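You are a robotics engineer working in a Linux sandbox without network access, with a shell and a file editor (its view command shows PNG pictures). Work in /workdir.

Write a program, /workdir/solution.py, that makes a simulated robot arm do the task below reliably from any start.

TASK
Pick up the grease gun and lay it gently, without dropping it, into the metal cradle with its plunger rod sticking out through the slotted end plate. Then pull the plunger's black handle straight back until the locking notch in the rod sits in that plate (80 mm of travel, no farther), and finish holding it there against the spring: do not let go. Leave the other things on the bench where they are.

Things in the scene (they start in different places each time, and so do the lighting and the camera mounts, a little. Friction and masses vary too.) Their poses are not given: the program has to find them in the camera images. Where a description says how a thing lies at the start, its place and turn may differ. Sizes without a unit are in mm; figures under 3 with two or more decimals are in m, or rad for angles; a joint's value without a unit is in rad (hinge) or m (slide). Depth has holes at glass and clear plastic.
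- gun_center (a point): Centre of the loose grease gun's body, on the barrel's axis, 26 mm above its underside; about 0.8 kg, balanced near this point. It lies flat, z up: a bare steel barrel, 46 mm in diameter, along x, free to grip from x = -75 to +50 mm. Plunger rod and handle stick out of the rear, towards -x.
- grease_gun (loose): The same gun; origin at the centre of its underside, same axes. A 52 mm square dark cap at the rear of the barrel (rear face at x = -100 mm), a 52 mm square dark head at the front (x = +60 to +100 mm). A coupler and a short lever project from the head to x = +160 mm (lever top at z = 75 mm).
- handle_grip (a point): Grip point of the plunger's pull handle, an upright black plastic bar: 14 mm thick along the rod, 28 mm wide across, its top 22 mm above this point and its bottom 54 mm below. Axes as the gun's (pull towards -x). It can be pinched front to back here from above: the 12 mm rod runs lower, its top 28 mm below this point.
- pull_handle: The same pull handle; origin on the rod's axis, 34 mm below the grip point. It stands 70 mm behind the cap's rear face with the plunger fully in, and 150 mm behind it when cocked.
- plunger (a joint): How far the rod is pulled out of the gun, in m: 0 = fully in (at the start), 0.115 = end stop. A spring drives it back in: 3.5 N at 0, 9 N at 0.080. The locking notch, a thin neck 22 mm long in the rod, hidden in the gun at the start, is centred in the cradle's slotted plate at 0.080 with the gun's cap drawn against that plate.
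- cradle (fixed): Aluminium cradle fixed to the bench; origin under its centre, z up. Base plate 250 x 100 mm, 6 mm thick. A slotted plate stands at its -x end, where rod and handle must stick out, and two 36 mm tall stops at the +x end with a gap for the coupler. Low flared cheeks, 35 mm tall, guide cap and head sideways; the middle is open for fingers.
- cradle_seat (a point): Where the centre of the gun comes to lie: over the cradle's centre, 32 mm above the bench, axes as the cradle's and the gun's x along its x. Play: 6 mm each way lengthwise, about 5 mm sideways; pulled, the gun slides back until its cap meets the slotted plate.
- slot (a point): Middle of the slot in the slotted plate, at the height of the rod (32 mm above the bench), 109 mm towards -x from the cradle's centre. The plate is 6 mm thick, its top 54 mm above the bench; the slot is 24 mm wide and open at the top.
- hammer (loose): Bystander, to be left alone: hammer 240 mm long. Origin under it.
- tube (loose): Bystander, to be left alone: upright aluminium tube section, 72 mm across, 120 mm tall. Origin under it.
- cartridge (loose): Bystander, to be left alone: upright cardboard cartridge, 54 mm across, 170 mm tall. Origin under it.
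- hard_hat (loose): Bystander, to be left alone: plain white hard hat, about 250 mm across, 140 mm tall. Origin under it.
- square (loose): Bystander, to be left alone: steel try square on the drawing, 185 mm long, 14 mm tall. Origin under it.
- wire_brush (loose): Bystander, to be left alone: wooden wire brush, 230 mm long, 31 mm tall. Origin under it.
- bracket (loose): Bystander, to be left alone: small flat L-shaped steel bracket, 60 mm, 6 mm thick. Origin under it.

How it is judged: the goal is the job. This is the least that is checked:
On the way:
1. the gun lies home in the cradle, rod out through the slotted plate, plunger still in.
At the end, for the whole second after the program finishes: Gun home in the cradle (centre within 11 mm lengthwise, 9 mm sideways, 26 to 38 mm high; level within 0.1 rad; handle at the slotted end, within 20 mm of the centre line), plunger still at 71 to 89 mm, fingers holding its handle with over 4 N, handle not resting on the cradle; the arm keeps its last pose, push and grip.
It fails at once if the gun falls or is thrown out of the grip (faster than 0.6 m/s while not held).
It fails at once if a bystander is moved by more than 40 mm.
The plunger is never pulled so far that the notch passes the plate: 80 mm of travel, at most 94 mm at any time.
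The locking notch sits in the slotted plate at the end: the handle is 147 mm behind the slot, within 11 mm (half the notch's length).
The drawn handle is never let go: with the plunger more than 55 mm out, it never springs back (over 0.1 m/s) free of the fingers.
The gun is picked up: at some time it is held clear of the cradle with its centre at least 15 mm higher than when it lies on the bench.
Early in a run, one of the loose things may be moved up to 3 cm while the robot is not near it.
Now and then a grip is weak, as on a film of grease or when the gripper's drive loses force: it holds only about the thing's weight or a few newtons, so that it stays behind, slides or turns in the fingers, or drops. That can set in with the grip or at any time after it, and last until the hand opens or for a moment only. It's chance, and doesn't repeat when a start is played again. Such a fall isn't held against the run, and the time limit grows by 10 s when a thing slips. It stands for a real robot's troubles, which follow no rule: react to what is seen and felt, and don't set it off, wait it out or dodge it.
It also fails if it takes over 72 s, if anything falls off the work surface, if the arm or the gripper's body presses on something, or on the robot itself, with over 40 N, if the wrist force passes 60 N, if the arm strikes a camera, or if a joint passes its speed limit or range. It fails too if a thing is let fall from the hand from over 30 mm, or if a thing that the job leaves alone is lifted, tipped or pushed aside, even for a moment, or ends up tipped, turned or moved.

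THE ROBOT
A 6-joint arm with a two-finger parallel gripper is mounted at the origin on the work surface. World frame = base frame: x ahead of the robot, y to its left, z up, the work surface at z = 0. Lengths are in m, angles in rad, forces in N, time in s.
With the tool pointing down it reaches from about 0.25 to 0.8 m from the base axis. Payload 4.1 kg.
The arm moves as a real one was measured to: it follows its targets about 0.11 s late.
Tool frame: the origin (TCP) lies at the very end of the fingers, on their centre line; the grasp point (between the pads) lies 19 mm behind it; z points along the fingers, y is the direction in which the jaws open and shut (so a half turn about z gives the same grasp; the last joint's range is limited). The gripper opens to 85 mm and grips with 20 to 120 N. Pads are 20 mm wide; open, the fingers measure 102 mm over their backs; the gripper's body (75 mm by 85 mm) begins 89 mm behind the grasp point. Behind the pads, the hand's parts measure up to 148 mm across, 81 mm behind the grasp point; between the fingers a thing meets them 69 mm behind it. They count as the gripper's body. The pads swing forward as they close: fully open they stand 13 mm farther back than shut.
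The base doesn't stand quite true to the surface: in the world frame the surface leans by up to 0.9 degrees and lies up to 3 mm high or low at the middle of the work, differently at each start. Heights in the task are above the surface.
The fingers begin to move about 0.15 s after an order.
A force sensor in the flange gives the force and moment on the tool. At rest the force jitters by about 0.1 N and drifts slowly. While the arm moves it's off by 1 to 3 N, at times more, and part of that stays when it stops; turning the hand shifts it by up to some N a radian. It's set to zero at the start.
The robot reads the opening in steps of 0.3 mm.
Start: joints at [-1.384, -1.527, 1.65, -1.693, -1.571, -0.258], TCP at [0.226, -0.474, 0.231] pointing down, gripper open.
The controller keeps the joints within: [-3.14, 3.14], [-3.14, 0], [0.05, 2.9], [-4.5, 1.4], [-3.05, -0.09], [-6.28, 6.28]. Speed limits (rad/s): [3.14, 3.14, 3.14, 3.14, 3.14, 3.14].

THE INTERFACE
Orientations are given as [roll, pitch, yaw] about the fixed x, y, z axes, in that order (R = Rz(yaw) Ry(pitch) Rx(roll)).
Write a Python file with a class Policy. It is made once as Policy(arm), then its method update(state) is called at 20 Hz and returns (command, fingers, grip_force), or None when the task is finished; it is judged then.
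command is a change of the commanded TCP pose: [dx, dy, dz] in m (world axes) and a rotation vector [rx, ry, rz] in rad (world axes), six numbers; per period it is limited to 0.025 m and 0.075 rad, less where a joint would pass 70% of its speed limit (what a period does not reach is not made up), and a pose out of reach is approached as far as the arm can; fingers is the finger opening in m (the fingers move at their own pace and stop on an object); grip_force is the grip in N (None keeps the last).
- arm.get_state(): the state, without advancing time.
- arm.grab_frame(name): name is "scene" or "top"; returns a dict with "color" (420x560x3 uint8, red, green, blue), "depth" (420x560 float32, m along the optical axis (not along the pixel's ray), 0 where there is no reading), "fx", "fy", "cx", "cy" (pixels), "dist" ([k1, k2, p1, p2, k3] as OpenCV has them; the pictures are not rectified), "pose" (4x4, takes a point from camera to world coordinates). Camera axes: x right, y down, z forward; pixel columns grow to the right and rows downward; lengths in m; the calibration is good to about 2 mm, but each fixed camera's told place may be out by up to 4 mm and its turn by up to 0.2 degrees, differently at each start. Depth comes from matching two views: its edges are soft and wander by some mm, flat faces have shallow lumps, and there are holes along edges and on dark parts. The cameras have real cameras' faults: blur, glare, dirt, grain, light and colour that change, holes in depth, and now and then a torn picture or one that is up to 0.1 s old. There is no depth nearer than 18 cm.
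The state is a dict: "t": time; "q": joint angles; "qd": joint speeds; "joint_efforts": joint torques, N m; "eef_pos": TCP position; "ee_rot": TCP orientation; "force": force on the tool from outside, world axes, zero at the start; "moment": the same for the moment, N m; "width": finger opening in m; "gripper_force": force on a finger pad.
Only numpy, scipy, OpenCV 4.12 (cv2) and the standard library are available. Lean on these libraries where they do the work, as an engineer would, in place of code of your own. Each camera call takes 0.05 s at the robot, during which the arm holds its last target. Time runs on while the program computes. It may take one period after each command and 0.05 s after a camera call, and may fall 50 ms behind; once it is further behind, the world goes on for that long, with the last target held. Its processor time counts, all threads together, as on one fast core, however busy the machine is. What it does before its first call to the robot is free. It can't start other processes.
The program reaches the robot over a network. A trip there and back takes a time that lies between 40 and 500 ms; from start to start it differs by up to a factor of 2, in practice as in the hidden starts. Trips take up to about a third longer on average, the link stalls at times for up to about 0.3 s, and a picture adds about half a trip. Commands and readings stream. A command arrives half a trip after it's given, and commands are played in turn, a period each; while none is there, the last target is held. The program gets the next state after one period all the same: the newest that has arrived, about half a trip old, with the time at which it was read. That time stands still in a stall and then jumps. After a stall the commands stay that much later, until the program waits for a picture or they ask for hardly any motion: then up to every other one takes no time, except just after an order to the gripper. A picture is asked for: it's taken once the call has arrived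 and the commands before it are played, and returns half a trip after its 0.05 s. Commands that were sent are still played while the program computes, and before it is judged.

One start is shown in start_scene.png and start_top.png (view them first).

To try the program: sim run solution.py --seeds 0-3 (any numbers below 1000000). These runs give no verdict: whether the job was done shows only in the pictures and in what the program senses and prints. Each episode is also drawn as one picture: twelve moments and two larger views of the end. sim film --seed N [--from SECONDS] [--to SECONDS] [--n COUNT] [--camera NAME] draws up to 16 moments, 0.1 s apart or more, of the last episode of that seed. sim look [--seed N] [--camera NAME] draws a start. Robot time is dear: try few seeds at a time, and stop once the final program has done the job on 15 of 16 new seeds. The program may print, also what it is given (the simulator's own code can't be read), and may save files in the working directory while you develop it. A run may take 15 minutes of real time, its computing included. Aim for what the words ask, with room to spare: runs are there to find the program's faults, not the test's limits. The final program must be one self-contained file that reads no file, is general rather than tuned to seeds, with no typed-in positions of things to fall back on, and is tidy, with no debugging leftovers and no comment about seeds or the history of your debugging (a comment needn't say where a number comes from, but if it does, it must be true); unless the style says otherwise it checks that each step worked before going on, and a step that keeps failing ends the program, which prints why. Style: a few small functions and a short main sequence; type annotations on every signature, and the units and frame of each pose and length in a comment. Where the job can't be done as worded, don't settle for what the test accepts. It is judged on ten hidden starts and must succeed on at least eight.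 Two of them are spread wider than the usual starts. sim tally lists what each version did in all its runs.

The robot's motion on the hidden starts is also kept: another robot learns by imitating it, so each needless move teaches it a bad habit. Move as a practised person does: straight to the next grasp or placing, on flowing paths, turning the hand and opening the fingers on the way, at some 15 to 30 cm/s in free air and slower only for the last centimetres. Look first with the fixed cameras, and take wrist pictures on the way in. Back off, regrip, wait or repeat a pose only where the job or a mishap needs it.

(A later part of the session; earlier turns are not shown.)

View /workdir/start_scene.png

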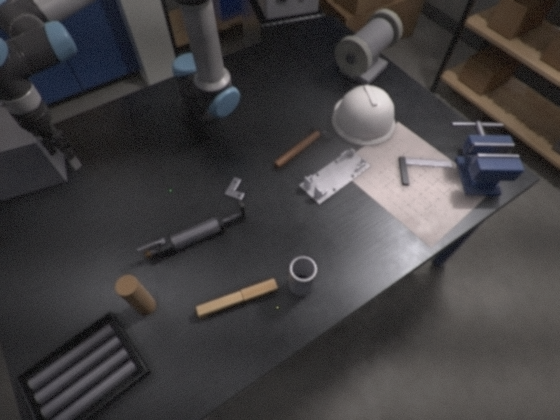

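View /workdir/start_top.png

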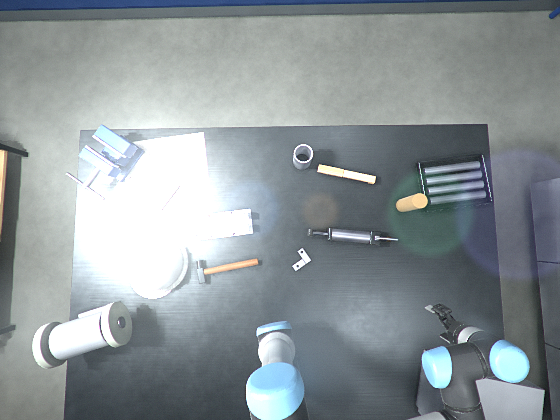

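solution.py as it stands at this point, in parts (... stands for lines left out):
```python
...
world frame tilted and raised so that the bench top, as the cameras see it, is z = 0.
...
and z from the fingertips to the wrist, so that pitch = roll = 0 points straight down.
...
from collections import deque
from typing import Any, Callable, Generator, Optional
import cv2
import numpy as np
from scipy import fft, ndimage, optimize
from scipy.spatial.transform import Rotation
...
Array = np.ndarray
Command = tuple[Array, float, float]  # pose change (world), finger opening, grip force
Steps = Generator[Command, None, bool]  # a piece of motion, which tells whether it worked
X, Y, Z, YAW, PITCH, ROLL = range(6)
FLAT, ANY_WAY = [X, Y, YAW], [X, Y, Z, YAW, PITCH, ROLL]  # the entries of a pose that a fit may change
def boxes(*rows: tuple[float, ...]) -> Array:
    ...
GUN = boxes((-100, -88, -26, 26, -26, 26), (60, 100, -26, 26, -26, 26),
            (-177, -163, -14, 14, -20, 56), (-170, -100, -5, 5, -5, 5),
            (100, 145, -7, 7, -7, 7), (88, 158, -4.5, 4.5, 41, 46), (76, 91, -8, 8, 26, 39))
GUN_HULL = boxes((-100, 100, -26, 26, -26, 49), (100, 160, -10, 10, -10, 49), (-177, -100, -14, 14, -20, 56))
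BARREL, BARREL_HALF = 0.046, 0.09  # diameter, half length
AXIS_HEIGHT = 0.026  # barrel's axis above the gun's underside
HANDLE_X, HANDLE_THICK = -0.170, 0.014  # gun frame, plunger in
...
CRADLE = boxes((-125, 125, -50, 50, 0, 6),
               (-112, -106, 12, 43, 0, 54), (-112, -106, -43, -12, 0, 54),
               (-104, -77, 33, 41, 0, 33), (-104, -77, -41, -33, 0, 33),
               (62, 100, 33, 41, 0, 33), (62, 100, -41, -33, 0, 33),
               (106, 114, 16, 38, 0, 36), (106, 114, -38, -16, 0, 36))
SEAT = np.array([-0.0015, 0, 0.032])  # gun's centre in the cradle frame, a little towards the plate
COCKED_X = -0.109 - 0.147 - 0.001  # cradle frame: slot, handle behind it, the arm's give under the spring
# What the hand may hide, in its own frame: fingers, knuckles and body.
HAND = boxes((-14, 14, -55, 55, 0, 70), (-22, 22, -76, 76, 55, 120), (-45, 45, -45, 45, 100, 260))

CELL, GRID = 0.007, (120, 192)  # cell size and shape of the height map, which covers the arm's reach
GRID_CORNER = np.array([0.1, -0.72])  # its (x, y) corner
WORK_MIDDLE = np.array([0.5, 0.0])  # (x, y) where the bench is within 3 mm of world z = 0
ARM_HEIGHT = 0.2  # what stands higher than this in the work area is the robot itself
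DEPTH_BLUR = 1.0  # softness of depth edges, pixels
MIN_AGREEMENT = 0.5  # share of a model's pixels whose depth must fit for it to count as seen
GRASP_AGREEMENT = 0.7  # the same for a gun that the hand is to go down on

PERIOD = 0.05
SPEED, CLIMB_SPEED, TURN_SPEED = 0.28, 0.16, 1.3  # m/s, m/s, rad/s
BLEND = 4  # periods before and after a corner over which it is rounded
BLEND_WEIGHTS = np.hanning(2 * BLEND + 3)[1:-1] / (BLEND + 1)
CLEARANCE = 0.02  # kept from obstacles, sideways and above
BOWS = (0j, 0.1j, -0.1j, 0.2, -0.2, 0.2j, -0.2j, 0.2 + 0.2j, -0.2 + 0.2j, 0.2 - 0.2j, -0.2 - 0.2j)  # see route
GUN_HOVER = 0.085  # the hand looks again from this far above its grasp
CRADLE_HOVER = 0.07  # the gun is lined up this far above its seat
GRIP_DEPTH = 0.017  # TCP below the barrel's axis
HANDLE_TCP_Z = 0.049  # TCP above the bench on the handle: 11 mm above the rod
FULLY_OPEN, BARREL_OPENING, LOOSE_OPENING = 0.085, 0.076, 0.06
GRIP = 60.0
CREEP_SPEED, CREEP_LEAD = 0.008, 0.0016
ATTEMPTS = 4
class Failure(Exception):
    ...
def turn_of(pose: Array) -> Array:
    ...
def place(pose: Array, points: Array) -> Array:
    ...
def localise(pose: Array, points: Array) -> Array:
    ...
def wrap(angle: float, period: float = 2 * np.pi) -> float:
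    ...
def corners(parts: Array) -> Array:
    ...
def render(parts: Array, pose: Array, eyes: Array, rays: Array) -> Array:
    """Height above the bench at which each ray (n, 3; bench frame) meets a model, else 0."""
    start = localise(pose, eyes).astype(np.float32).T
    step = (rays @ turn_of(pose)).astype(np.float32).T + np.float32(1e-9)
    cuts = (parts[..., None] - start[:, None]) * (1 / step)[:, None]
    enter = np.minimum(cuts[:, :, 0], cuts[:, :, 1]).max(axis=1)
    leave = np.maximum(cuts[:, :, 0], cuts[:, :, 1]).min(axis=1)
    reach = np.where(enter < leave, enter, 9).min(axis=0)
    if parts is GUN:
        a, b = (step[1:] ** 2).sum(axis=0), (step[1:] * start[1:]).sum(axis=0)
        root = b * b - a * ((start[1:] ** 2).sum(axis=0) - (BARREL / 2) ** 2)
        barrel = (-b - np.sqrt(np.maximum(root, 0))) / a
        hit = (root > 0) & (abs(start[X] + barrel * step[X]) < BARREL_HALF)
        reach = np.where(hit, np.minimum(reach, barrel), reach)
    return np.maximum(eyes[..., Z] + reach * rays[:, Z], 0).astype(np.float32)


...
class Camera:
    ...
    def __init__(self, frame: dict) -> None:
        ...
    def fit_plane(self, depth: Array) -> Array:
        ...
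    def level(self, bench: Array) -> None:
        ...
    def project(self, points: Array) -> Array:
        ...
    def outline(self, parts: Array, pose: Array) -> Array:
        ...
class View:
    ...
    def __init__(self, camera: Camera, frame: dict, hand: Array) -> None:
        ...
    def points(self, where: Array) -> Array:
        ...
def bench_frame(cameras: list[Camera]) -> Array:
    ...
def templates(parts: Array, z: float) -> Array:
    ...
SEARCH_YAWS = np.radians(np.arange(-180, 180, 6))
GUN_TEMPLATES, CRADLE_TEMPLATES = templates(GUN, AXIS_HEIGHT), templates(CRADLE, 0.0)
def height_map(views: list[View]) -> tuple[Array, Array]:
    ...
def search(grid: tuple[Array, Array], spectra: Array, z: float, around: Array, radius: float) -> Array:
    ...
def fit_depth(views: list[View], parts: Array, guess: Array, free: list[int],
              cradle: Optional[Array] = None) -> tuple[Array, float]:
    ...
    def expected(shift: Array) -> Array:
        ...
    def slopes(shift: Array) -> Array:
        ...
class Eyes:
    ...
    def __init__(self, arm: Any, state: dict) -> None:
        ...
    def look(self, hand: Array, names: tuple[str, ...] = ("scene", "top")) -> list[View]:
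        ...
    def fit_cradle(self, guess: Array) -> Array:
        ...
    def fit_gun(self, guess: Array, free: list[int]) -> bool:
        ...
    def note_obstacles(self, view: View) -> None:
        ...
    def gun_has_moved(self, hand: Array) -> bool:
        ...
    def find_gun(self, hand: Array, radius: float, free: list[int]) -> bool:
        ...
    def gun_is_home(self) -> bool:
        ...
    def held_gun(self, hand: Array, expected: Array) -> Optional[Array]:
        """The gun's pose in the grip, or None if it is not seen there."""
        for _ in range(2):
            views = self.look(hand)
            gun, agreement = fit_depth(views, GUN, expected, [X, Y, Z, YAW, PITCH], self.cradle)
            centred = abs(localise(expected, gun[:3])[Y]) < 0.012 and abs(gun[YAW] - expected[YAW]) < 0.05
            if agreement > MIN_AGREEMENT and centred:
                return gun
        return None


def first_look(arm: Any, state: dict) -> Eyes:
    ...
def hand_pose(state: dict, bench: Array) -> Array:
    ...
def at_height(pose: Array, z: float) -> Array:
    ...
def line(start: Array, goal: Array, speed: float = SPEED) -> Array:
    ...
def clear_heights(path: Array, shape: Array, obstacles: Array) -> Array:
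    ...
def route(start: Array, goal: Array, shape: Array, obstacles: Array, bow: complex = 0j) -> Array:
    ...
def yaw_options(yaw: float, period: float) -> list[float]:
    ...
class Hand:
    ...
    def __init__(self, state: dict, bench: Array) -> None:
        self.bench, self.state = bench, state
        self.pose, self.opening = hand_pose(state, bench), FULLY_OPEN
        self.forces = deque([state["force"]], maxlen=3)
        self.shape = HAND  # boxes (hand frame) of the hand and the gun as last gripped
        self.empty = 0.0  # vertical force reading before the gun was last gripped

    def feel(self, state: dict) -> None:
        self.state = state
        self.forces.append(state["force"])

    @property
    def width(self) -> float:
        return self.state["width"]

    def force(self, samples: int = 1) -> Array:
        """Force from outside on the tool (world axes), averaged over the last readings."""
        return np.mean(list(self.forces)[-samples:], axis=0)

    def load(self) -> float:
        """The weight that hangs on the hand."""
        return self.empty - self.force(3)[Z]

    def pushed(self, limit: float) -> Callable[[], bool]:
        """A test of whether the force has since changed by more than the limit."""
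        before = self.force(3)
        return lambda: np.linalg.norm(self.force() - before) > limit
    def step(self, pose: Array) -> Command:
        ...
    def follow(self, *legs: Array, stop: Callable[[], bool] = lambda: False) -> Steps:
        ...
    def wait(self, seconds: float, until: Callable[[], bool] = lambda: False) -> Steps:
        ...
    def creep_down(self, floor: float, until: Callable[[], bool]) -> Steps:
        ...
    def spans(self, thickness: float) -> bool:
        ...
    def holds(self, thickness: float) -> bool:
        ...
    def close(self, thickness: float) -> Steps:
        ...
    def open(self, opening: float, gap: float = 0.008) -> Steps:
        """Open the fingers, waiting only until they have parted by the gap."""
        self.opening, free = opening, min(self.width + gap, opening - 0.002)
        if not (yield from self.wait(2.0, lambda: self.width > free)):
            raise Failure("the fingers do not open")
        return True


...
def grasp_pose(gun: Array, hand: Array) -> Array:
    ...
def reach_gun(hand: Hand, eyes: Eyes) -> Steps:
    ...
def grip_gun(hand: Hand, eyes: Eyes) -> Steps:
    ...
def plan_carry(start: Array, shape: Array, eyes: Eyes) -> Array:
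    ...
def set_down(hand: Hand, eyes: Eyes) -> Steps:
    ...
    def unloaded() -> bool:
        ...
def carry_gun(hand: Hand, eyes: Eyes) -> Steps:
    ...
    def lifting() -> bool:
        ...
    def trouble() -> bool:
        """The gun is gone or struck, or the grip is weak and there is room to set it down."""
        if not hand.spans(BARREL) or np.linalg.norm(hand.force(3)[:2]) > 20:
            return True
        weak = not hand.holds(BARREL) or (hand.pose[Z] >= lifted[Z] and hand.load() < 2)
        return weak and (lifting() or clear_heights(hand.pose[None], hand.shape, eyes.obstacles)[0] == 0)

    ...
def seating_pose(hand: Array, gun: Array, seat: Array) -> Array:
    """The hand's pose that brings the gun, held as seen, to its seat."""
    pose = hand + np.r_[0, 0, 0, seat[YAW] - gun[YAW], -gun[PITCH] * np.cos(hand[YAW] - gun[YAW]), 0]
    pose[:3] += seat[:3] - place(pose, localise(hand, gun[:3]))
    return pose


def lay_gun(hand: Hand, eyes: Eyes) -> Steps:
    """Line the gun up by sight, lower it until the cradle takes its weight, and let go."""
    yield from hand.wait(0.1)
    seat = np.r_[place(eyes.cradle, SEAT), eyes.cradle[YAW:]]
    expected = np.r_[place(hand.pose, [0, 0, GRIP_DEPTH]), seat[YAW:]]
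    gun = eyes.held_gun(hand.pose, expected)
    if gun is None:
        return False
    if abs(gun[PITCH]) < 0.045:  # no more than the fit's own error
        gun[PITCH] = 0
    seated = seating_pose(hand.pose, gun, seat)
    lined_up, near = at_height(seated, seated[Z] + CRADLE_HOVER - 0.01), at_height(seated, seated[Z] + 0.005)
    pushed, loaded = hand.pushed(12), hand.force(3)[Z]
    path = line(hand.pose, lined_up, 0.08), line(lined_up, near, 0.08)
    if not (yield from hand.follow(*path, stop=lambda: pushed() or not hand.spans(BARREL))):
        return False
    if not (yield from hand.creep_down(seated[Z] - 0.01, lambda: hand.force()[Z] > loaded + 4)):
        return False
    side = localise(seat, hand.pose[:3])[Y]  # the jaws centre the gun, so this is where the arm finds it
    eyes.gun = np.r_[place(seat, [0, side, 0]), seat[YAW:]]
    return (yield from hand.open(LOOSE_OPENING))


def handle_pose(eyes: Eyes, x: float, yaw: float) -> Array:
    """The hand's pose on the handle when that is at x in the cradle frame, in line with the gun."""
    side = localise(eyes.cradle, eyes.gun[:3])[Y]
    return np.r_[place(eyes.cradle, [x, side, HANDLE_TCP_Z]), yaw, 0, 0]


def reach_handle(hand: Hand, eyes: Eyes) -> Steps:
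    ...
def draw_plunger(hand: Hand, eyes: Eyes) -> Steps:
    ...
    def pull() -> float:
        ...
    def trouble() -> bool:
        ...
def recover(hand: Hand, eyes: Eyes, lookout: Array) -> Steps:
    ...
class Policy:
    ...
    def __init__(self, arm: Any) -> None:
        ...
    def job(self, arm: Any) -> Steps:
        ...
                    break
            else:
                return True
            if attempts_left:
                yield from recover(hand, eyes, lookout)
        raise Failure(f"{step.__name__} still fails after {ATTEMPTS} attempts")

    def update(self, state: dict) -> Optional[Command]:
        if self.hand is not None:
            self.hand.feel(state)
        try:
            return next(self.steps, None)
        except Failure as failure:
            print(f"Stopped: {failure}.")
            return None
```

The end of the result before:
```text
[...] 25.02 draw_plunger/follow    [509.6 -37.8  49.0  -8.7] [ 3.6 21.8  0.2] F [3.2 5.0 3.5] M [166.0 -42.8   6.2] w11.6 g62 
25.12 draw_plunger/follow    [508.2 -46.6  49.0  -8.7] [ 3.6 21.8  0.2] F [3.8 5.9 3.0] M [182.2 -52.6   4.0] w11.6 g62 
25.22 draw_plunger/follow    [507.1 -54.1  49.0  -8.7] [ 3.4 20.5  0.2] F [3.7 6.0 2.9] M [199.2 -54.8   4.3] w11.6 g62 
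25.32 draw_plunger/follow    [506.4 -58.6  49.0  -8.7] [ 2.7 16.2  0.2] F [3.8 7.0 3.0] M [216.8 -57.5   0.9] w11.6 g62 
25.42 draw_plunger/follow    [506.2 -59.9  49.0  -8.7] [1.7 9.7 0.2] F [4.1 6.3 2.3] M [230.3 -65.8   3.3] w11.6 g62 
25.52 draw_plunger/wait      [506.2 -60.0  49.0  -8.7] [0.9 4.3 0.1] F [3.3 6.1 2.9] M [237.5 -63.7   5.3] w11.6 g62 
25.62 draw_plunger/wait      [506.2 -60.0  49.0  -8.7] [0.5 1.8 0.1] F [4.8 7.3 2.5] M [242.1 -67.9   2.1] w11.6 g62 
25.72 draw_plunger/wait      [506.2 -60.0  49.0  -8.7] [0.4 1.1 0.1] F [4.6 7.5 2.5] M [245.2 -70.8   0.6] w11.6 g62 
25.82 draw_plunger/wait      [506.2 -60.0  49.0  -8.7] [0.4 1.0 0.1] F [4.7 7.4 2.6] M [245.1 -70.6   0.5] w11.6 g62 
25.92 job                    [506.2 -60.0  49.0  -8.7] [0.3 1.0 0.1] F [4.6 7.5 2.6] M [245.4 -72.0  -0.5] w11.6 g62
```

```bash
cd /workdir; python - <<'E'
def rep(a,b):
    global s
    assert s.count(a)==1,a
    s=s.replace(a,b)
s=open('part2.py').read()
rep('''        weak = not hand.holds(BARREL) or (hand.pose[Z] >= lifted[Z] and hand.load() < 2)
        return weak and (lifting() or clear_heights(hand.pose[None], hand.shape, eyes.obstacles)[0] == 0)
''','''        if hand.holds(BARREL):
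            return False
        return lifting() or clear_heights(hand.pose[None], hand.shape, eyes.obstacles)[0] == 0
''')
rep('''        self.opening, free = opening, min(self.width + gap, opening - 0.002)
''','''        self.opening = min(max(opening, self.width + 0.01), FULLY_OPEN)
        free = min(self.width + gap, self.opening - 0.002)
''')
rep(s[s.index('def lay_gun'):s.index('def handle_pose')],'''def lower_gun(hand: Hand, eyes: Eyes) -> Steps:
    """Line the gun up by sight and lower it; True if its weight comes off at the seat's height."""
    yield from hand.wait(0.1)
    gun = eyes.held_gun(hand.pose, np.r_[place(hand.pose, [0, 0, GRIP_DEPTH]), eyes.seat[YAW:]])
    if gun is None:
        return False
    seated = seating_pose(hand.pose, gun, eyes.seat)
    lined_up, near = at_height(seated, seated[Z] + CRADLE_HOVER - 0.01), at_height(seated, seated[Z] + 0.005)
    pushed, hanging = hand.pushed(15), hand.load()

    def borne() -> bool:
        return hand.load(1) < hanging - 4.5

    path = line(hand.pose, lined_up, 0.08), line(lined_up, near, 0.08)
    if not (yield from hand.follow(*path, stop=lambda: borne() or pushed() or not hand.spans(BARREL))):
        return False
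    touched = yield from hand.creep_down(seated[Z] - 0.01, borne)
    print('touch', ((hand.pose-seated)[Z]*1e3).round(1))  # DEV
    return touched and hand.spans(BARREL)


def lay_gun(hand: Hand, eyes: Eyes) -> Steps:
    """Seat the gun and let go; if it catches on the way down, lift it and line it up again."""
    hover = hand.pose
    for _ in range(ATTEMPTS):
        if (yield from lower_gun(hand, eyes)):
            side = localise(eyes.seat, hand.pose[:3])[Y]  # the jaws centre the gun: here the arm finds it again
            eyes.gun = np.r_[place(eyes.seat, [0, side, 0]), eyes.seat[YAW:]]
            return (yield from hand.open(LOOSE_OPENING))
        if not hand.holds(BARREL):
            return False
        print("The gun is not seated: lining it up again.")
        yield from hand.follow(line(hand.pose, hover, 0.1), stop=lambda: not hand.spans(BARREL))
    return False


''')
rep('''    def load(self) -> float:
        """The weight that hangs on the hand."""
        return self.empty - self.force(3)[Z]''','''    def load(self, samples: int = 3) -> float:
        """The weight that hangs on the hand."""
        return self.empty - self.force(samples)[Z]''')
rep('''            if agreement > MIN_AGREEMENT and centred:
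                return gun
        return None
''','''        if agreement < MIN_AGREEMENT or not centred:
            return None
        if abs(gun[PITCH]) < LEVEL:
            gun[PITCH] = 0
        return gun
''')
rep(s[s.index('        for _ in range(2):\n            views'):s.index('        if agreement < MIN_AGREEMENT or not centred')],'''        gun, agreement = fit_depth(self.look(hand), GUN, expected, [X, Y, Z, YAW, PITCH], self.cradle)
        print('held', ((gun-expected)*[1e3,1e3,1e3,57.3,57.3,57.3]).round(1), round(agreement,2))  # DEV
        centred = abs(localise(expected, gun[:3])[Y]) < 0.014 and abs(gun[YAW] - expected[YAW]) < 0.05
''')
rep('''    def feel(self, state: dict) -> None:
''','''    def feel(self, state: dict) -> None:
        """Take in the newest readings."""
''')
rep('''    def update(self, state: dict) -> Optional[Command]:
''','''    def update(self, state: dict) -> Optional[Command]:
        """The next command, or None when the job is done or given up."""
''')
open('part2.py','w').write(s)
s=open('part1.py').read()
rep("# (x, y) where the bench is within 3 mm of world z = 0","# middle (x, y) of the work area, world frame")
rep('''meets a model, else 0."""''','''meets a model, else 0.

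    The model is a set of boxes; the gun also has its round barrel.
    """''')
open('part1.py','w').write(s)
E
cat part1.py part2.py > s.py; grep -v '# DEV' s.py > solution.py; cat solution.py; awk 'length>120' solution.py
```

```text
"""Lay a grease gun into its cradle, draw the plunger 80 mm and hold it there.

Units are m, rad, N and s unless a comment says mm. Poses are in the *bench frame*: the
world frame tilted and raised so that the bench top, as the cameras see it, is z = 0.
A pose is the vector [x, y, z, yaw, pitch, roll], R = Rz(yaw) Ry(pitch) Rx(roll).
The hand's pose is that of its TCP, with x across the fingers, y along the jaws' travel
and z from the fingertips to the wrist, so that pitch = roll = 0 points straight down.
"""
from collections import deque
from typing import Any, Callable, Generator, Optional

import cv2
import numpy as np
from scipy import fft, ndimage, optimize
from scipy.spatial.transform import Rotation

cv2.setNumThreads(1)

Array = np.ndarray
Command = tuple[Array, float, float]  # pose change (world), finger opening, grip force
Steps = Generator[Command, None, bool]  # a piece of motion, which tells whether it worked
X, Y, Z, YAW, PITCH, ROLL = range(6)
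FLAT, ANY_WAY = [X, Y, YAW], [X, Y, Z, YAW, PITCH, ROLL]  # the entries of a pose that a fit may change


def boxes(*rows: tuple[float, ...]) -> Array:
    """Rows of (x0, x1, y0, y1, z0, z1) in mm -> (n, 3 axes, low/high) in m."""
    return np.array(rows, np.float32).reshape(-1, 3, 2) / 1000


# Gun, about the centre of its barrel: cap, head, handle, rod, coupler, lever, lever's post.
GUN = boxes((-100, -88, -26, 26, -26, 26), (60, 100, -26, 26, -26, 26),
            (-177, -163, -14, 14, -20, 56), (-170, -100, -5, 5, -5, 5),
            (100, 145, -7, 7, -7, 7), (88, 158, -4.5, 4.5, 41, 46), (76, 91, -8, 8, 26, 39))
GUN_HULL = boxes((-100, 100, -26, 26, -26, 49), (100, 160, -10, 10, -10, 49), (-177, -100, -14, 14, -20, 56))
BARREL, BARREL_HALF = 0.046, 0.09  # diameter, half length
AXIS_HEIGHT = 0.026  # barrel's axis above the gun's underside
HANDLE_X, HANDLE_THICK = -0.170, 0.014  # gun frame, plunger in
# Cradle, about its origin: base, slotted plate, rear cheeks, front cheeks, stops.
CRADLE = boxes((-125, 125, -50, 50, 0, 6),
               (-112, -106, 12, 43, 0, 54), (-112, -106, -43, -12, 0, 54),
               (-104, -77, 33, 41, 0, 33), (-104, -77, -41, -33, 0, 33),
               (62, 100, 33, 41, 0, 33), (62, 100, -41, -33, 0, 33),
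               (106, 114, 16, 38, 0, 36), (106, 114, -38, -16, 0, 36))
SEAT = np.array([-0.0015, 0, 0.032])  # gun's centre in the cradle frame, a little towards the plate
COCKED_X = -0.109 - 0.147 - 0.001  # cradle frame: slot, handle behind it, the arm's give under the spring
# What the hand may hide, in its own frame: fingers, knuckles and body.
HAND = boxes((-14, 14, -55, 55, 0, 70), (-22, 22, -76, 76, 55, 120), (-45, 45, -45, 45, 100, 260))

CELL, GRID = 0.007, (120, 192)  # cell size and shape of the height map, which covers the arm's reach
GRID_CORNER = np.array([0.1, -0.72])  # its (x, y) corner
WORK_MIDDLE = np.array([0.5, 0.0])  # middle (x, y) of the work area, world frame
ARM_HEIGHT = 0.2  # what stands higher than this in the work area is the robot itself
DEPTH_BLUR = 1.0  # softness of depth edges, pixels
MIN_AGREEMENT = 0.5  # share of a model's pixels whose depth must fit for it to count as seen
GRASP_AGREEMENT, SURE_AGREEMENT = 0.7, 0.82  # the same, to go down on the gun, and to rule out other poses
LEVEL = 0.045  # a fitted pitch below this is within the fit's own error

PERIOD = 0.05
SPEED, CLIMB_SPEED, TURN_SPEED = 0.28, 0.16, 1.3  # m/s, m/s, rad/s
BLEND = 4  # periods before and after a corner over which it is rounded
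BLEND_WEIGHTS = np.hanning(2 * BLEND + 3)[1:-1] / (BLEND + 1)
CLEARANCE = 0.02  # kept from obstacles, sideways and above
BOWS = (0j, 0.1j, -0.1j, 0.2, -0.2, 0.2j, -0.2j, 0.2 + 0.2j, -0.2 + 0.2j, 0.2 - 0.2j, -0.2 - 0.2j)  # see route
GUN_HOVER = 0.085  # the hand looks again from this far above its grasp
CRADLE_HOVER = 0.07  # the gun is lined up this far above its seat
GRIP_DEPTH = 0.017  # TCP below the barrel's axis
HANDLE_TCP_Z = 0.049  # TCP above the bench on the handle: 11 mm above the rod
FULLY_OPEN, BARREL_OPENING, LOOSE_OPENING = 0.085, 0.076, 0.06
GRIP = 60.0
CREEP_SPEED, CREEP_LEAD = 0.008, 0.0016
ATTEMPTS = 4


class Failure(Exception):
    """The job cannot go on; the message says why."""


# ---------------------------------------------------------------------------- geometry
def turn_of(pose: Array) -> Array:
    """Rotation matrix of a pose."""
    return Rotation.from_euler("ZYX", pose[YAW:]).as_matrix()


def place(pose: Array, points: Array) -> Array:
    """Points in the frame of a pose -> bench frame."""
    return np.asarray(points) @ turn_of(pose).T + pose[:3]


def localise(pose: Array, points: Array) -> Array:
    """Points in the bench frame -> frame of a pose."""
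    return (np.asarray(points) - pose[:3]) @ turn_of(pose)


def wrap(angle: float, period: float = 2 * np.pi) -> float:
    """The angle of least size that equals the given one but for whole periods."""
    return (angle + period / 2) % period - period / 2


def corners(parts: Array) -> Array:
    """The eight corners of each box, (n, 8, 3)."""
    return parts[:, np.arange(3), np.indices((2, 2, 2)).reshape(3, 8).T]


def render(parts: Array, pose: Array, eyes: Array, rays: Array) -> Array:
    """Height above the bench at which each ray (n, 3; bench frame) meets a model, else 0.

    The model is a set of boxes; the gun also has its round barrel.
    """
    start = localise(pose, eyes).astype(np.float32).T
    step = (rays @ turn_of(pose)).astype(np.float32).T + np.float32(1e-9)
    cuts = (parts[..., None] - start[:, None]) * (1 / step)[:, None]
    enter = np.minimum(cuts[:, :, 0], cuts[:, :, 1]).max(axis=1)
    leave = np.maximum(cuts[:, :, 0], cuts[:, :, 1]).min(axis=1)
    reach = np.where(enter < leave, enter, 9).min(axis=0)
    if parts is GUN:
        a, b = (step[1:] ** 2).sum(axis=0), (step[1:] * start[1:]).sum(axis=0)
        root = b * b - a * ((start[1:] ** 2).sum(axis=0) - (BARREL / 2) ** 2)
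        barrel = (-b - np.sqrt(np.maximum(root, 0))) / a
        hit = (root > 0) & (abs(start[X] + barrel * step[X]) < BARREL_HALF)
        reach = np.where(hit, np.minimum(reach, barrel), reach)
    return np.maximum(eyes[..., Z] + reach * rays[:, Z], 0).astype(np.float32)


# -------------------------------------------------------------------------- perception
class Camera:
    """A fixed camera. Its eye and rays are in the world frame until `level` is called."""

    def __init__(self, frame: dict) -> None:
        self.matrix = np.array([[frame["fx"], 0, frame["cx"]], [0, frame["fy"], frame["cy"]], [0, 0, 1]])
        self.dist = np.array(frame["dist"], float)
        self.turn, self.eye = frame["pose"][:3, :3].copy(), frame["pose"][:3, 3].copy()
        rows, cols = frame["depth"].shape
        pixels = np.dstack(np.meshgrid(np.arange(4.5, cols, 10), np.arange(4.5, rows, 10)))
        flat = cv2.undistortPoints(pixels.reshape(-1, 1, 2), self.matrix, self.dist).reshape(pixels.shape)
        rays = np.dstack([flat, np.ones(flat.shape[:2])]) @ self.turn.T
        self.rays = cv2.resize(rays.astype(np.float32), (cols, rows))  # each pixel's step per m of depth
        self.plane = self.fit_plane(frame["depth"])
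        self.depth_gain = np.ones_like(frame["depth"])

    def fit_plane(self, depth: Array) -> Array:
        """The bench in this camera's depth: world z at WORK_MIDDLE, slopes along x and y."""
        points = (self.eye + self.rays[::3, ::3] * depth[::3, ::3, None]).reshape(-1, 3)
        points = points[(abs(points - [*WORK_MIDDLE, 0]) < [0.28, 0.55, 0.04]).all(axis=1)]
        if len(points) < 500:
            raise Failure("a camera does not see the bench")
        basis = np.c_[np.ones(len(points)), points[:, :2] - WORK_MIDDLE]
        plane = np.array([np.median(points[:, Z]), 0, 0])
        for band in (0.012, 0.008, 0.005, 0.005, 0.005):
            near = abs(points[:, Z] - basis @ plane) < band
            plane = np.linalg.lstsq(basis[near], points[near, Z], rcond=None)[0]
        return plane

    def level(self, bench: Array) -> None:
        """Change to the bench frame (4x4, bench to world); scale depth so the bench reads z = 0."""
        normal = np.r_[-self.plane[1:], 1]
        seen = (np.r_[WORK_MIDDLE, self.plane[0]] - self.eye) @ normal / (self.rays @ normal.astype(np.float32))
        back = bench[:3, :3].T
        self.turn, self.eye = back @ self.turn, back @ (self.eye - bench[:3, 3])
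        self.rays = cv2.transform(self.rays, back)
        self.depth_gain = (-self.eye[Z] / self.rays[..., Z] / seen).astype(np.float32)

    def project(self, points: Array) -> Array:
        """Points (..., 3) in the bench frame -> pixels (..., 2), column first."""
        local = (points.reshape(-1, 3) - self.eye) @ self.turn
        pixels = cv2.projectPoints(local, np.zeros(3), np.zeros(3), self.matrix, self.dist)[0]
        return pixels.reshape(points.shape[:-1] + (2,))

    def outline(self, parts: Array, pose: Array) -> Array:
        """Mask of the pixels that a set of boxes covers."""
        mask = np.zeros(self.rays.shape[:2], np.uint8)
        for pixels in self.project(place(pose, corners(parts))):
            cv2.fillConvexPoly(mask, cv2.convexHull(pixels.round().astype(np.int32)), 1)
        return mask


class View:
    """One picture, with the robot masked out of its depth."""

    def __init__(self, camera: Camera, frame: dict, hand: Array) -> None:
        self.camera, self.color = camera, frame["color"]
        self.depth = frame["depth"] * camera.depth_gain
        self.height = np.float32(camera.eye[Z]) + camera.rays[..., Z] * self.depth  # above the bench
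        robot = ((self.height > ARM_HEIGHT) & (self.depth > 0)) | camera.outline(HAND, hand)
        self.valid = (self.depth > 0) & (self.height > -0.02) & (cv2.dilate(robot, np.ones((7, 7))) == 0)

    def points(self, where: Array) -> Array:
        """The points (n, 3; bench frame) seen in a mask of pixels."""
        keep = np.flatnonzero(self.valid & where)
        return self.camera.eye + self.camera.rays.reshape(-1, 3).take(keep, axis=0) * self.depth.take(keep)[:, None]


def bench_frame(cameras: list[Camera]) -> Array:
    """4x4, bench to world. Depth gives the tilt well; its offset is biased, so it counts little."""
    offset, slope_x, slope_y = np.mean([camera.plane for camera in cameras], axis=0)
    bench = np.eye(4)
    bench[:3, :3] = Rotation.from_rotvec([slope_y, -slope_x, 0]).as_matrix()
    bench[Z, 3] = np.clip(offset / 4, -0.003, 0.003) - WORK_MIDDLE @ [slope_x, slope_y]
    return bench


def templates(parts: Array, z: float) -> Array:
    """Spectra, for each search yaw, of a model's height map, its square and the cells it rules."""
    half = int(abs(parts[:, X]).max() / CELL) + 4
    ticks = (np.arange(3 * (2 * half + 1)) - 3 * half - 1) * CELL / 3
    eyes = np.stack(np.meshgrid(ticks, ticks, [1.0], indexing="ij"), axis=-1).reshape(-1, 3)
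    maps = np.zeros((3, len(SEARCH_YAWS), *GRID), np.float32)
    for index, yaw in enumerate(SEARCH_YAWS):
        fine = render(parts, np.array([0, 0, z, yaw, 0, 0]), eyes, 0 * eyes - [0, 0, 1])
        fine = cv2.GaussianBlur(fine.reshape(len(ticks), -1), (0, 0), 2.2)
        model = cv2.resize(fine, None, fx=1 / 3, fy=1 / 3, interpolation=cv2.INTER_AREA)
        ruled = cv2.dilate(np.float32(model > 0.002), np.ones((3, 3)))
        maps[:, index, :len(model), :len(model)] = model, model ** 2, ruled
    return fft.rfft2(np.roll(maps, (-half, -half), axis=(2, 3))).conj()


SEARCH_YAWS = np.radians(np.arange(-180, 180, 6))
GUN_TEMPLATES, CRADLE_TEMPLATES = templates(GUN, AXIS_HEIGHT), templates(CRADLE, 0.0)


def height_map(views: list[View]) -> tuple[Array, Array]:
    """The mean height seen in each cell of the grid, and how well each is seen (0 to 1)."""
    points = np.vstack([view.points(view.valid) for view in views])
    row, col = (np.floor((points[:, axis] - GRID_CORNER[axis]) / CELL).astype(int) for axis in (X, Y))
    inside = (row >= 0) & (row < GRID[0]) & (col >= 0) & (col < GRID[1])
    sums = [np.bincount((row * GRID[1] + col)[inside], weights, GRID[0] * GRID[1])
            for weights in (points[inside, Z], None)]
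    total, count = (cv2.GaussianBlur(np.float32(s).reshape(GRID), (0, 0), 0.5) for s in sums)
    return total / (count + 0.02), np.minimum(count, 1)


def search(grid: tuple[Array, Array], spectra: Array, z: float, around: Array, radius: float) -> Array:
    """The flat pose at height z, within a radius of a place, that best explains a height map.

    A cell scores seen * model - (seen - model)^2; hidden cells count neither way.
    """
    seen, weight = grid
    terms = fft.rfft2(np.array([3 * weight * seen, -weight, -weight * seen ** 2]))
    scores = fft.irfft2(sum(term * spectrum for term, spectrum in zip(terms, spectra)))
    places = GRID_CORNER + (np.moveaxis(np.indices(GRID), 0, -1) + 0.5) * CELL
    scores[:, np.linalg.norm(places - around[:2], axis=2) > radius] = -np.inf
    index, row, col = np.unravel_index(scores.argmax(), scores.shape)
    return np.r_[places[row, col], z, SEARCH_YAWS[index], 0, 0]


def fit_depth(views: list[View], parts: Array, guess: Array, free: list[int],
              cradle: Optional[Array] = None) -> tuple[Array, float]:
    """Refine the free entries of a model's pose by comparing rendered and seen heights.

    Also returns the share of the model's visible pixels that agree. A cradle pose, if
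    given, is drawn as background.
    """
    patches = []
    for view in views:
        hull = np.stack([parts[..., 0].min(axis=0), parts[..., 1].max(axis=0)], axis=1)[None]
        near = cv2.dilate(view.camera.outline(hull, guess), np.ones((9, 9)))
        left, top, width, height = cv2.boundingRect(near)
        if width == 0:
            continue
        crop = np.s_[top:top + height, left:left + width]
        near, rays = near[crop] > 0, view.camera.rays[crop]
        # Rays are dithered within their pixels, which smooths the steps of rendered edges.
        dither = np.random.default_rng(0).uniform(-0.4, 0.4, (near.sum(), 3)) / view.camera.matrix[0, 0]
        rays = rays[near] + dither
        behind = 0.0 if cradle is None else render(CRADLE, cradle, view.camera.eye[None], rays)
        patches.append((view.camera.eye[None], rays, behind, near, view.valid[crop] & near, view.height[crop]))
    if sum(patch[4].sum() for patch in patches) < 200:
        return guess, 0.0
    seen = np.concatenate([height[valid] for *_, valid, height in patches])
    basis = np.diag([0.0015, 0.0015, 0.0015, 0.012, 0.012, 0.05])[free]  # also the derivative's steps

    def expected(shift: Array) -> Array:
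        result = []
        for eye, rays, behind, near, valid, _ in patches:
            image = np.zeros(near.shape, np.float32)
            image[near] = np.maximum(render(parts, guess + shift @ basis, eye, rays), behind)
            result.append(cv2.GaussianBlur(image, (0, 0), DEPTH_BLUR)[valid])
        return np.concatenate(result)

    def slopes(shift: Array) -> Array:
        return np.stack([expected(shift + e) - expected(shift - e) for e in np.eye(len(free))], axis=1) / 2
< truncated lines 282-455 >
...g = hand_pose(state, bench), FULLY_OPEN
        self.forces = deque([state["force"]], maxlen=3)
        self.shape = HAND  # boxes (hand frame) of the hand and the gun as last gripped
        self.empty = 0.0  # vertical force reading before the gun was last gripped

    def feel(self, state: dict) -> None:
        """Take in the newest readings."""
        self.state = state
        self.forces.append(state["force"])

    @property
    def width(self) -> float:
        return self.state["width"]

    def force(self, samples: int = 1) -> Array:
        """Force from outside on the tool (world axes), averaged over the last readings."""
        return np.mean(list(self.forces)[-samples:], axis=0)

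    def load(self, samples: int = 3) -> float:
        """The weight that hangs on the hand."""
        return self.empty - self.force(samples)[Z]

    def pushed(self, limit: float) -> Callable[[], bool]:
        """A test of whether the force has since changed by more than the limit."""
        before = self.force(3)
        return lambda: np.linalg.norm(self.force() - before) > limit

    def step(self, pose: Array) -> Command:
        """The command that takes the hand to a nearby pose."""
        spin = Rotation.from_matrix(turn_of(pose) @ turn_of(self.pose).T).as_rotvec()
        change = np.array([(pose - self.pose)[:3], spin]) @ self.bench[:3, :3].T
        self.pose = pose
        return change.ravel(), self.opening, GRIP

    def follow(self, *legs: Array, stop: Callable[[], bool] = lambda: False) -> Steps:
        """Run through legs of poses, rounding starts, corners and ends. False if stopped early."""
        path = np.vstack([self.pose, *legs])
        path = ndimage.convolve1d(np.pad(path, ((BLEND, BLEND), (0, 0)), "edge"),
                                  BLEND_WEIGHTS, axis=0, mode="nearest")
        for pose in path[1:]:
            if stop():
                return False
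            yield self.step(pose)
        return True

    def wait(self, seconds: float, until: Callable[[], bool] = lambda: False) -> Steps:
        """Hold still until a test holds (True) or the time is over (False)."""
        for _ in range(round(seconds / PERIOD)):
            if until():
                return True
            yield self.step(self.pose)
        return until()

    def creep_down(self, floor: float, until: Callable[[], bool]) -> Steps:
        """Sink slowly until a test holds; False if the TCP gets to the floor height first.

        The command never leads the measured height by more than CREEP_LEAD, which bounds
        the contact force however late the readings are.
        """
        for _ in range(round(15 / PERIOD)):
            if until() or self.pose[Z] <= floor:
                break
            lowest = min(hand_pose(self.state, self.bench)[Z] - CREEP_LEAD, self.pose[Z])
            yield self.step(at_height(self.pose, max(self.pose[Z] - CREEP_SPEED * PERIOD, lowest)))
        if not (yield from self.wait(0.3, until)):
            return False
        yield self.step(at_height(self.pose, hand_pose(self.state, self.bench)[Z]))  # press no harder
        return True

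    def spans(self, thickness: float) -> bool:
        """Whether a thing of this thickness is between the pads, which give by some mm."""
        return -0.009 < self.width - thickness < 0.003

    def holds(self, thickness: float) -> bool:
        """Whether the fingers press firmly on a thing of this thickness."""
        return self.spans(thickness) and self.state["gripper_force"] > 0.6 * GRIP

    def close(self, thickness: float) -> Steps:
        """Close on a thing of this thickness, gripping anew if the hold is weak."""
        for _ in range(ATTEMPTS):
            self.opening = 0.0
            yield from self.wait(1.5, lambda: self.width < thickness + 0.003)
            if (yield from self.wait(0.4, lambda: self.holds(thickness))):
                return True
            if not self.spans(thickness):
                return False
            print("The grip is weak: gripping anew.")
            yield from self.open(thickness + 0.025, gap=0.02)
        return False

    def open(self, opening: float, gap: float = 0.008) -> Steps:
        """Open the fingers, waiting only until they have parted by the gap."""
        self.opening = min(max(opening, self.width + 0.01), FULLY_OPEN)
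        free = min(self.width + gap, self.opening - 0.002)
        if not (yield from self.wait(2.0, lambda: self.width > free)):
            raise Failure("the fingers do not open")
        return True


# ----------------------------------------------------------------------------- the job
def grasp_pose(gun: Array, hand: Array) -> Array:
    """The hand's pose for gripping the barrel at the gun's centre, with the least turn."""
    yaw = min(yaw_options(gun[YAW], np.pi), key=lambda y: abs(y - hand[YAW]))
    pose = np.r_[gun[:3], yaw, gun[PITCH] * np.cos(yaw - gun[YAW]), 0]
    pose[:3] = place(pose, [0, 0, -GRIP_DEPTH])
    return pose


def reach_gun(hand: Hand, eyes: Eyes) -> Steps:
    """Bring the open hand over the gun and check that the gun still lies there."""
    grasp = grasp_pose(eyes.gun, hand.pose)
    yield from hand.follow(route(hand.pose, at_height(grasp, grasp[Z] + GUN_HOVER), HAND, eyes.obstacles))
    return not eyes.gun_has_moved(hand.pose) or eyes.find_gun(hand.pose, 0.045, FLAT)


def grip_gun(hand: Hand, eyes: Eyes) -> Steps:
    """Go down around the barrel and close on it."""
    grasp = grasp_pose(eyes.gun, hand.pose)
    above = at_height(grasp, grasp[Z] + 0.065)
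    hand.opening = BARREL_OPENING
    path = line(hand.pose, above, 0.15), line(above, grasp, 0.15)
    hand.empty = hand.force(3)[Z]
    return (yield from hand.follow(*path, stop=hand.pushed(15))) and (yield from hand.close(BARREL))


def plan_carry(start: Array, shape: Array, eyes: Eyes) -> Array:
    """The way to above the seat that is best for being quick, short and low."""
    over = place(eyes.cradle, SEAT + [0, 0, CRADLE_HOVER - GRIP_DEPTH])
    yaws = yaw_options(start[YAW] + eyes.cradle[YAW] - eyes.gun[YAW], 2 * np.pi)
    least_turn = min(abs(yaw - start[YAW]) for yaw in yaws)
    best, best_cost = np.zeros((0, 6)), np.inf
    for bow in BOWS:
        for yaw in (yaw for yaw in yaws if abs(yaw - start[YAW]) < least_turn + 1.5):
            path = route(start, np.r_[over, yaw, 0, 0], shape, eyes.obstacles, bow)
            cost = len(path) * PERIOD + 20 * path[:, Z].max() + 2 * abs(bow)
            if cost < best_cost:
                best, best_cost = path, cost
        if best[:, Z].max() < over[Z] + 0.015:
            break
    return best


def set_down(hand: Hand, eyes: Eyes) -> Steps:
    """Lower the gun where it is, for as long as it hangs in the fingers."""
    def unloaded() -> bool:
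        return hand.load() < 3 or not hand.spans(BARREL)

    yield from hand.wait(0.25, lambda: not hand.spans(BARREL))
    lowest = AXIS_HEIGHT - GRIP_DEPTH
    near = max(clear_heights(hand.pose[None], hand.shape, eyes.obstacles)[0], lowest + 0.012)
    if near < hand.pose[Z]:
        yield from hand.follow(line(hand.pose, at_height(hand.pose, near), 0.08), stop=unloaded)
    return (yield from hand.creep_down(lowest - 0.005, unloaded))


def carry_gun(hand: Hand, eyes: Eyes) -> Steps:
    """Lift the gun and bring it over the cradle; if the grip fails in the lift, grip anew."""
    grasp, lifted = hand.pose, at_height(hand.pose, hand.pose[Z] + 0.045)
    hull = localise(grasp, place(eyes.gun, corners(GUN_HULL)))
    hand.shape = np.vstack([HAND, np.stack([hull.min(axis=1), hull.max(axis=1)], axis=-1)])
    path = line(grasp, lifted, CLIMB_SPEED), plan_carry(lifted, hand.shape, eyes)

    def lifting() -> bool:
        return np.linalg.norm((hand.pose - grasp)[:2]) < 0.003

    def trouble() -> bool:
        """The gun is gone or struck, or the grip is weak and there is room to set it down."""
        if not hand.spans(BARREL) or np.linalg.norm(hand.force(3)[:2]) > 20:
            return True
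        if hand.holds(BARREL):
            return False
        return lifting() or clear_heights(hand.pose[None], hand.shape, eyes.obstacles)[0] == 0

    if (yield from hand.follow(*path, stop=trouble)):
        return True
    if not lifting():
        return False
    print("The grip failed in the lift: gripping anew.")
    yield from set_down(hand, eyes)
    yield from hand.open(BARREL_OPENING, gap=0.08)
    return ((yield from hand.follow(line(hand.pose, grasp, 0.06), stop=hand.pushed(15)))
            and (yield from hand.close(BARREL)) and (yield from hand.follow(*path, stop=trouble)))


def seating_pose(hand: Array, gun: Array, seat: Array) -> Array:
    """The hand's pose that brings the gun, held as seen, to its seat."""
    pose = hand + np.r_[0, 0, 0, seat[YAW] - gun[YAW], -gun[PITCH] * np.cos(hand[YAW] - gun[YAW]), 0]
    pose[:3] += seat[:3] - place(pose, localise(hand, gun[:3]))
    return pose


def lower_gun(hand: Hand, eyes: Eyes) -> Steps:
    """Line the gun up by sight and lower it; True if its weight comes off at the seat's height."""
    yield from hand.wait(0.1)
    gun = eyes.held_gun(hand.pose, np.r_[place(hand.pose, [0, 0, GRIP_DEPTH]), eyes.seat[YAW:]])
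    if gun is None:
        return False
    seated = seating_pose(hand.pose, gun, eyes.seat)
    lined_up, near = at_height(seated, seated[Z] + CRADLE_HOVER - 0.01), at_height(seated, seated[Z] + 0.005)
    pushed, hanging = hand.pushed(15), hand.load()

    def borne() -> bool:
        return hand.load(1) < hanging - 4.5

    path = line(hand.pose, lined_up, 0.08), line(lined_up, near, 0.08)
    if not (yield from hand.follow(*path, stop=lambda: borne() or pushed() or not hand.spans(BARREL))):
        return False
    touched = yield from hand.creep_down(seated[Z] - 0.01, borne)
    return touched and hand.spans(BARREL)


def lay_gun(hand: Hand, eyes: Eyes) -> Steps:
    """Seat the gun and let go; if it catches on the way down, lift it and line it up again."""
    hover = hand.pose
    for _ in range(ATTEMPTS):
        if (yield from lower_gun(hand, eyes)):
            side = localise(eyes.seat, hand.pose[:3])[Y]  # the jaws centre the gun: here the arm finds it again
            eyes.gun = np.r_[place(eyes.seat, [0, side, 0]), eyes.seat[YAW:]]
            return (yield from hand.open(LOOSE_OPENING))
        if not hand.holds(BARREL):
            return False
        print("The gun is not seated: lining it up again.")
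        yield from hand.follow(line(hand.pose, hover, 0.1), stop=lambda: not hand.spans(BARREL))
    return False


def handle_pose(eyes: Eyes, x: float, yaw: float) -> Array:
    """The hand's pose on the handle when that is at x in the cradle frame, in line with the gun."""
    side = localise(eyes.cradle, eyes.gun[:3])[Y]
    return np.r_[place(eyes.cradle, [x, side, HANDLE_TCP_Z]), yaw, 0, 0]


def reach_handle(hand: Hand, eyes: Eyes) -> Steps:
    """Rise from the barrel, turn a quarter on the way, and come down around the handle."""
    yaw = min(yaw_options(eyes.cradle[YAW] + np.pi / 2, np.pi), key=lambda y: abs(y - hand.pose[YAW]) + 0.1 * abs(y))
    grasp = handle_pose(eyes, localise(eyes.cradle, eyes.gun[:3])[X] + HANDLE_X, yaw)
    risen, above = at_height(hand.pose, max(hand.pose[Z], 0.09)), at_height(grasp, 0.115)
    hand.opening = LOOSE_OPENING
    path = line(hand.pose, risen, CLIMB_SPEED), line(risen, above), line(above, grasp, 0.12)
    return (yield from hand.follow(*path, stop=hand.pushed(30)))


def draw_plunger(hand: Hand, eyes: Eyes) -> Steps:
    """Pinch the handle and draw it to the notch. If the grip fails, ease it back in and grip anew."""
    home, cocked = hand.pose, handle_pose(eyes, COCKED_X, hand.pose[YAW])
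    backwards, slack = place(eyes.cradle, [-1, 0, 0]) - eyes.cradle[:3], hand.force(3)

    def pull() -> float:
        return (slack - hand.force(3)) @ backwards

    def trouble() -> bool:
        return not hand.holds(HANDLE_THICK) or pull() > 25

    for _ in range(ATTEMPTS):
        if not (yield from hand.close(HANDLE_THICK)):
            return False
        drawn = yield from hand.follow(line(home, cocked, 0.09), stop=trouble)
        if drawn and not (yield from hand.wait(0.4, trouble)) and pull() > 4.5:
            print(f"Done: the handle is held at the notch against {pull():.1f} N.")
            return True
        if hand.width < HANDLE_THICK / 3:
            return False
        print("The handle is not held as it should be: easing it back in.")
        yield from hand.follow(line(hand.pose, home, 0.09))
        yield from hand.open(0.045, gap=0.02)
    return False


def recover(hand: Hand, eyes: Eyes, lookout: Array) -> Steps:
    """Set down what is still held, back off, and find the gun again."""
    if hand.opening == 0 and hand.spans(BARREL):
        yield from set_down(hand, eyes)
    yield from hand.open(BARREL_OPENING)
    yield from hand.follow(line(hand.pose, at_height(hand.pose, max(hand.pose[Z], 0.12)), CLIMB_SPEED))
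    if eyes.find_gun(hand.pose, 0.2, ANY_WAY):
        return True
    yield from hand.follow(route(hand.pose, lookout, HAND, eyes.obstacles))
    if not eyes.find_gun(hand.pose, np.inf, ANY_WAY):
        raise Failure("the gun is not seen lying upright")
    return True


class Policy:
    """Plays the job, one command per period."""

    def __init__(self, arm: Any) -> None:
        self.hand: Optional[Hand] = None
        self.steps = self.job(arm)

    def job(self, arm: Any) -> Steps:
        """The main sequence; after a step that fails it takes stock and goes on from what it sees."""
        state = arm.get_state()
        eyes = first_look(arm, state)
        self.hand = hand = Hand(state, eyes.bench)
        lookout = hand.pose
        for attempts_left in reversed(range(ATTEMPTS)):
            seating = () if eyes.gun_is_home() else (reach_gun, grip_gun, carry_gun, lay_gun)
            for step in (*seating, reach_handle, draw_plunger):
                if not (yield from step(hand, eyes)):
                    print(f"{step.__name__} failed at {hand.state['t']:.1f} s.")
                    break
            else:
                return True
            if attempts_left:
                yield from recover(hand, eyes, lookout)
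        raise Failure(f"{step.__name__} still fails after {ATTEMPTS} attempts")

    def update(self, state: dict) -> Optional[Command]:
        """The next command, or None when the job is done or given up."""
        if self.hand is not None:
            self.hand.feel(state)
        try:
            return next(self.steps, None)
        except Failure as failure:
            print(f"Stopped: {failure}.")
            return None
        self.obstacles = place(self.cradle, np.linspace(corners(CRADLE)[:, :4], corners(CRADLE)[:, 4:], 6).reshape(-1, 3))
        under = (spots.real > back - CLEARANCE) & (spots.real < front + CLEARANCE) & (abs(spots.imag) < side + CLEARANCE)
```

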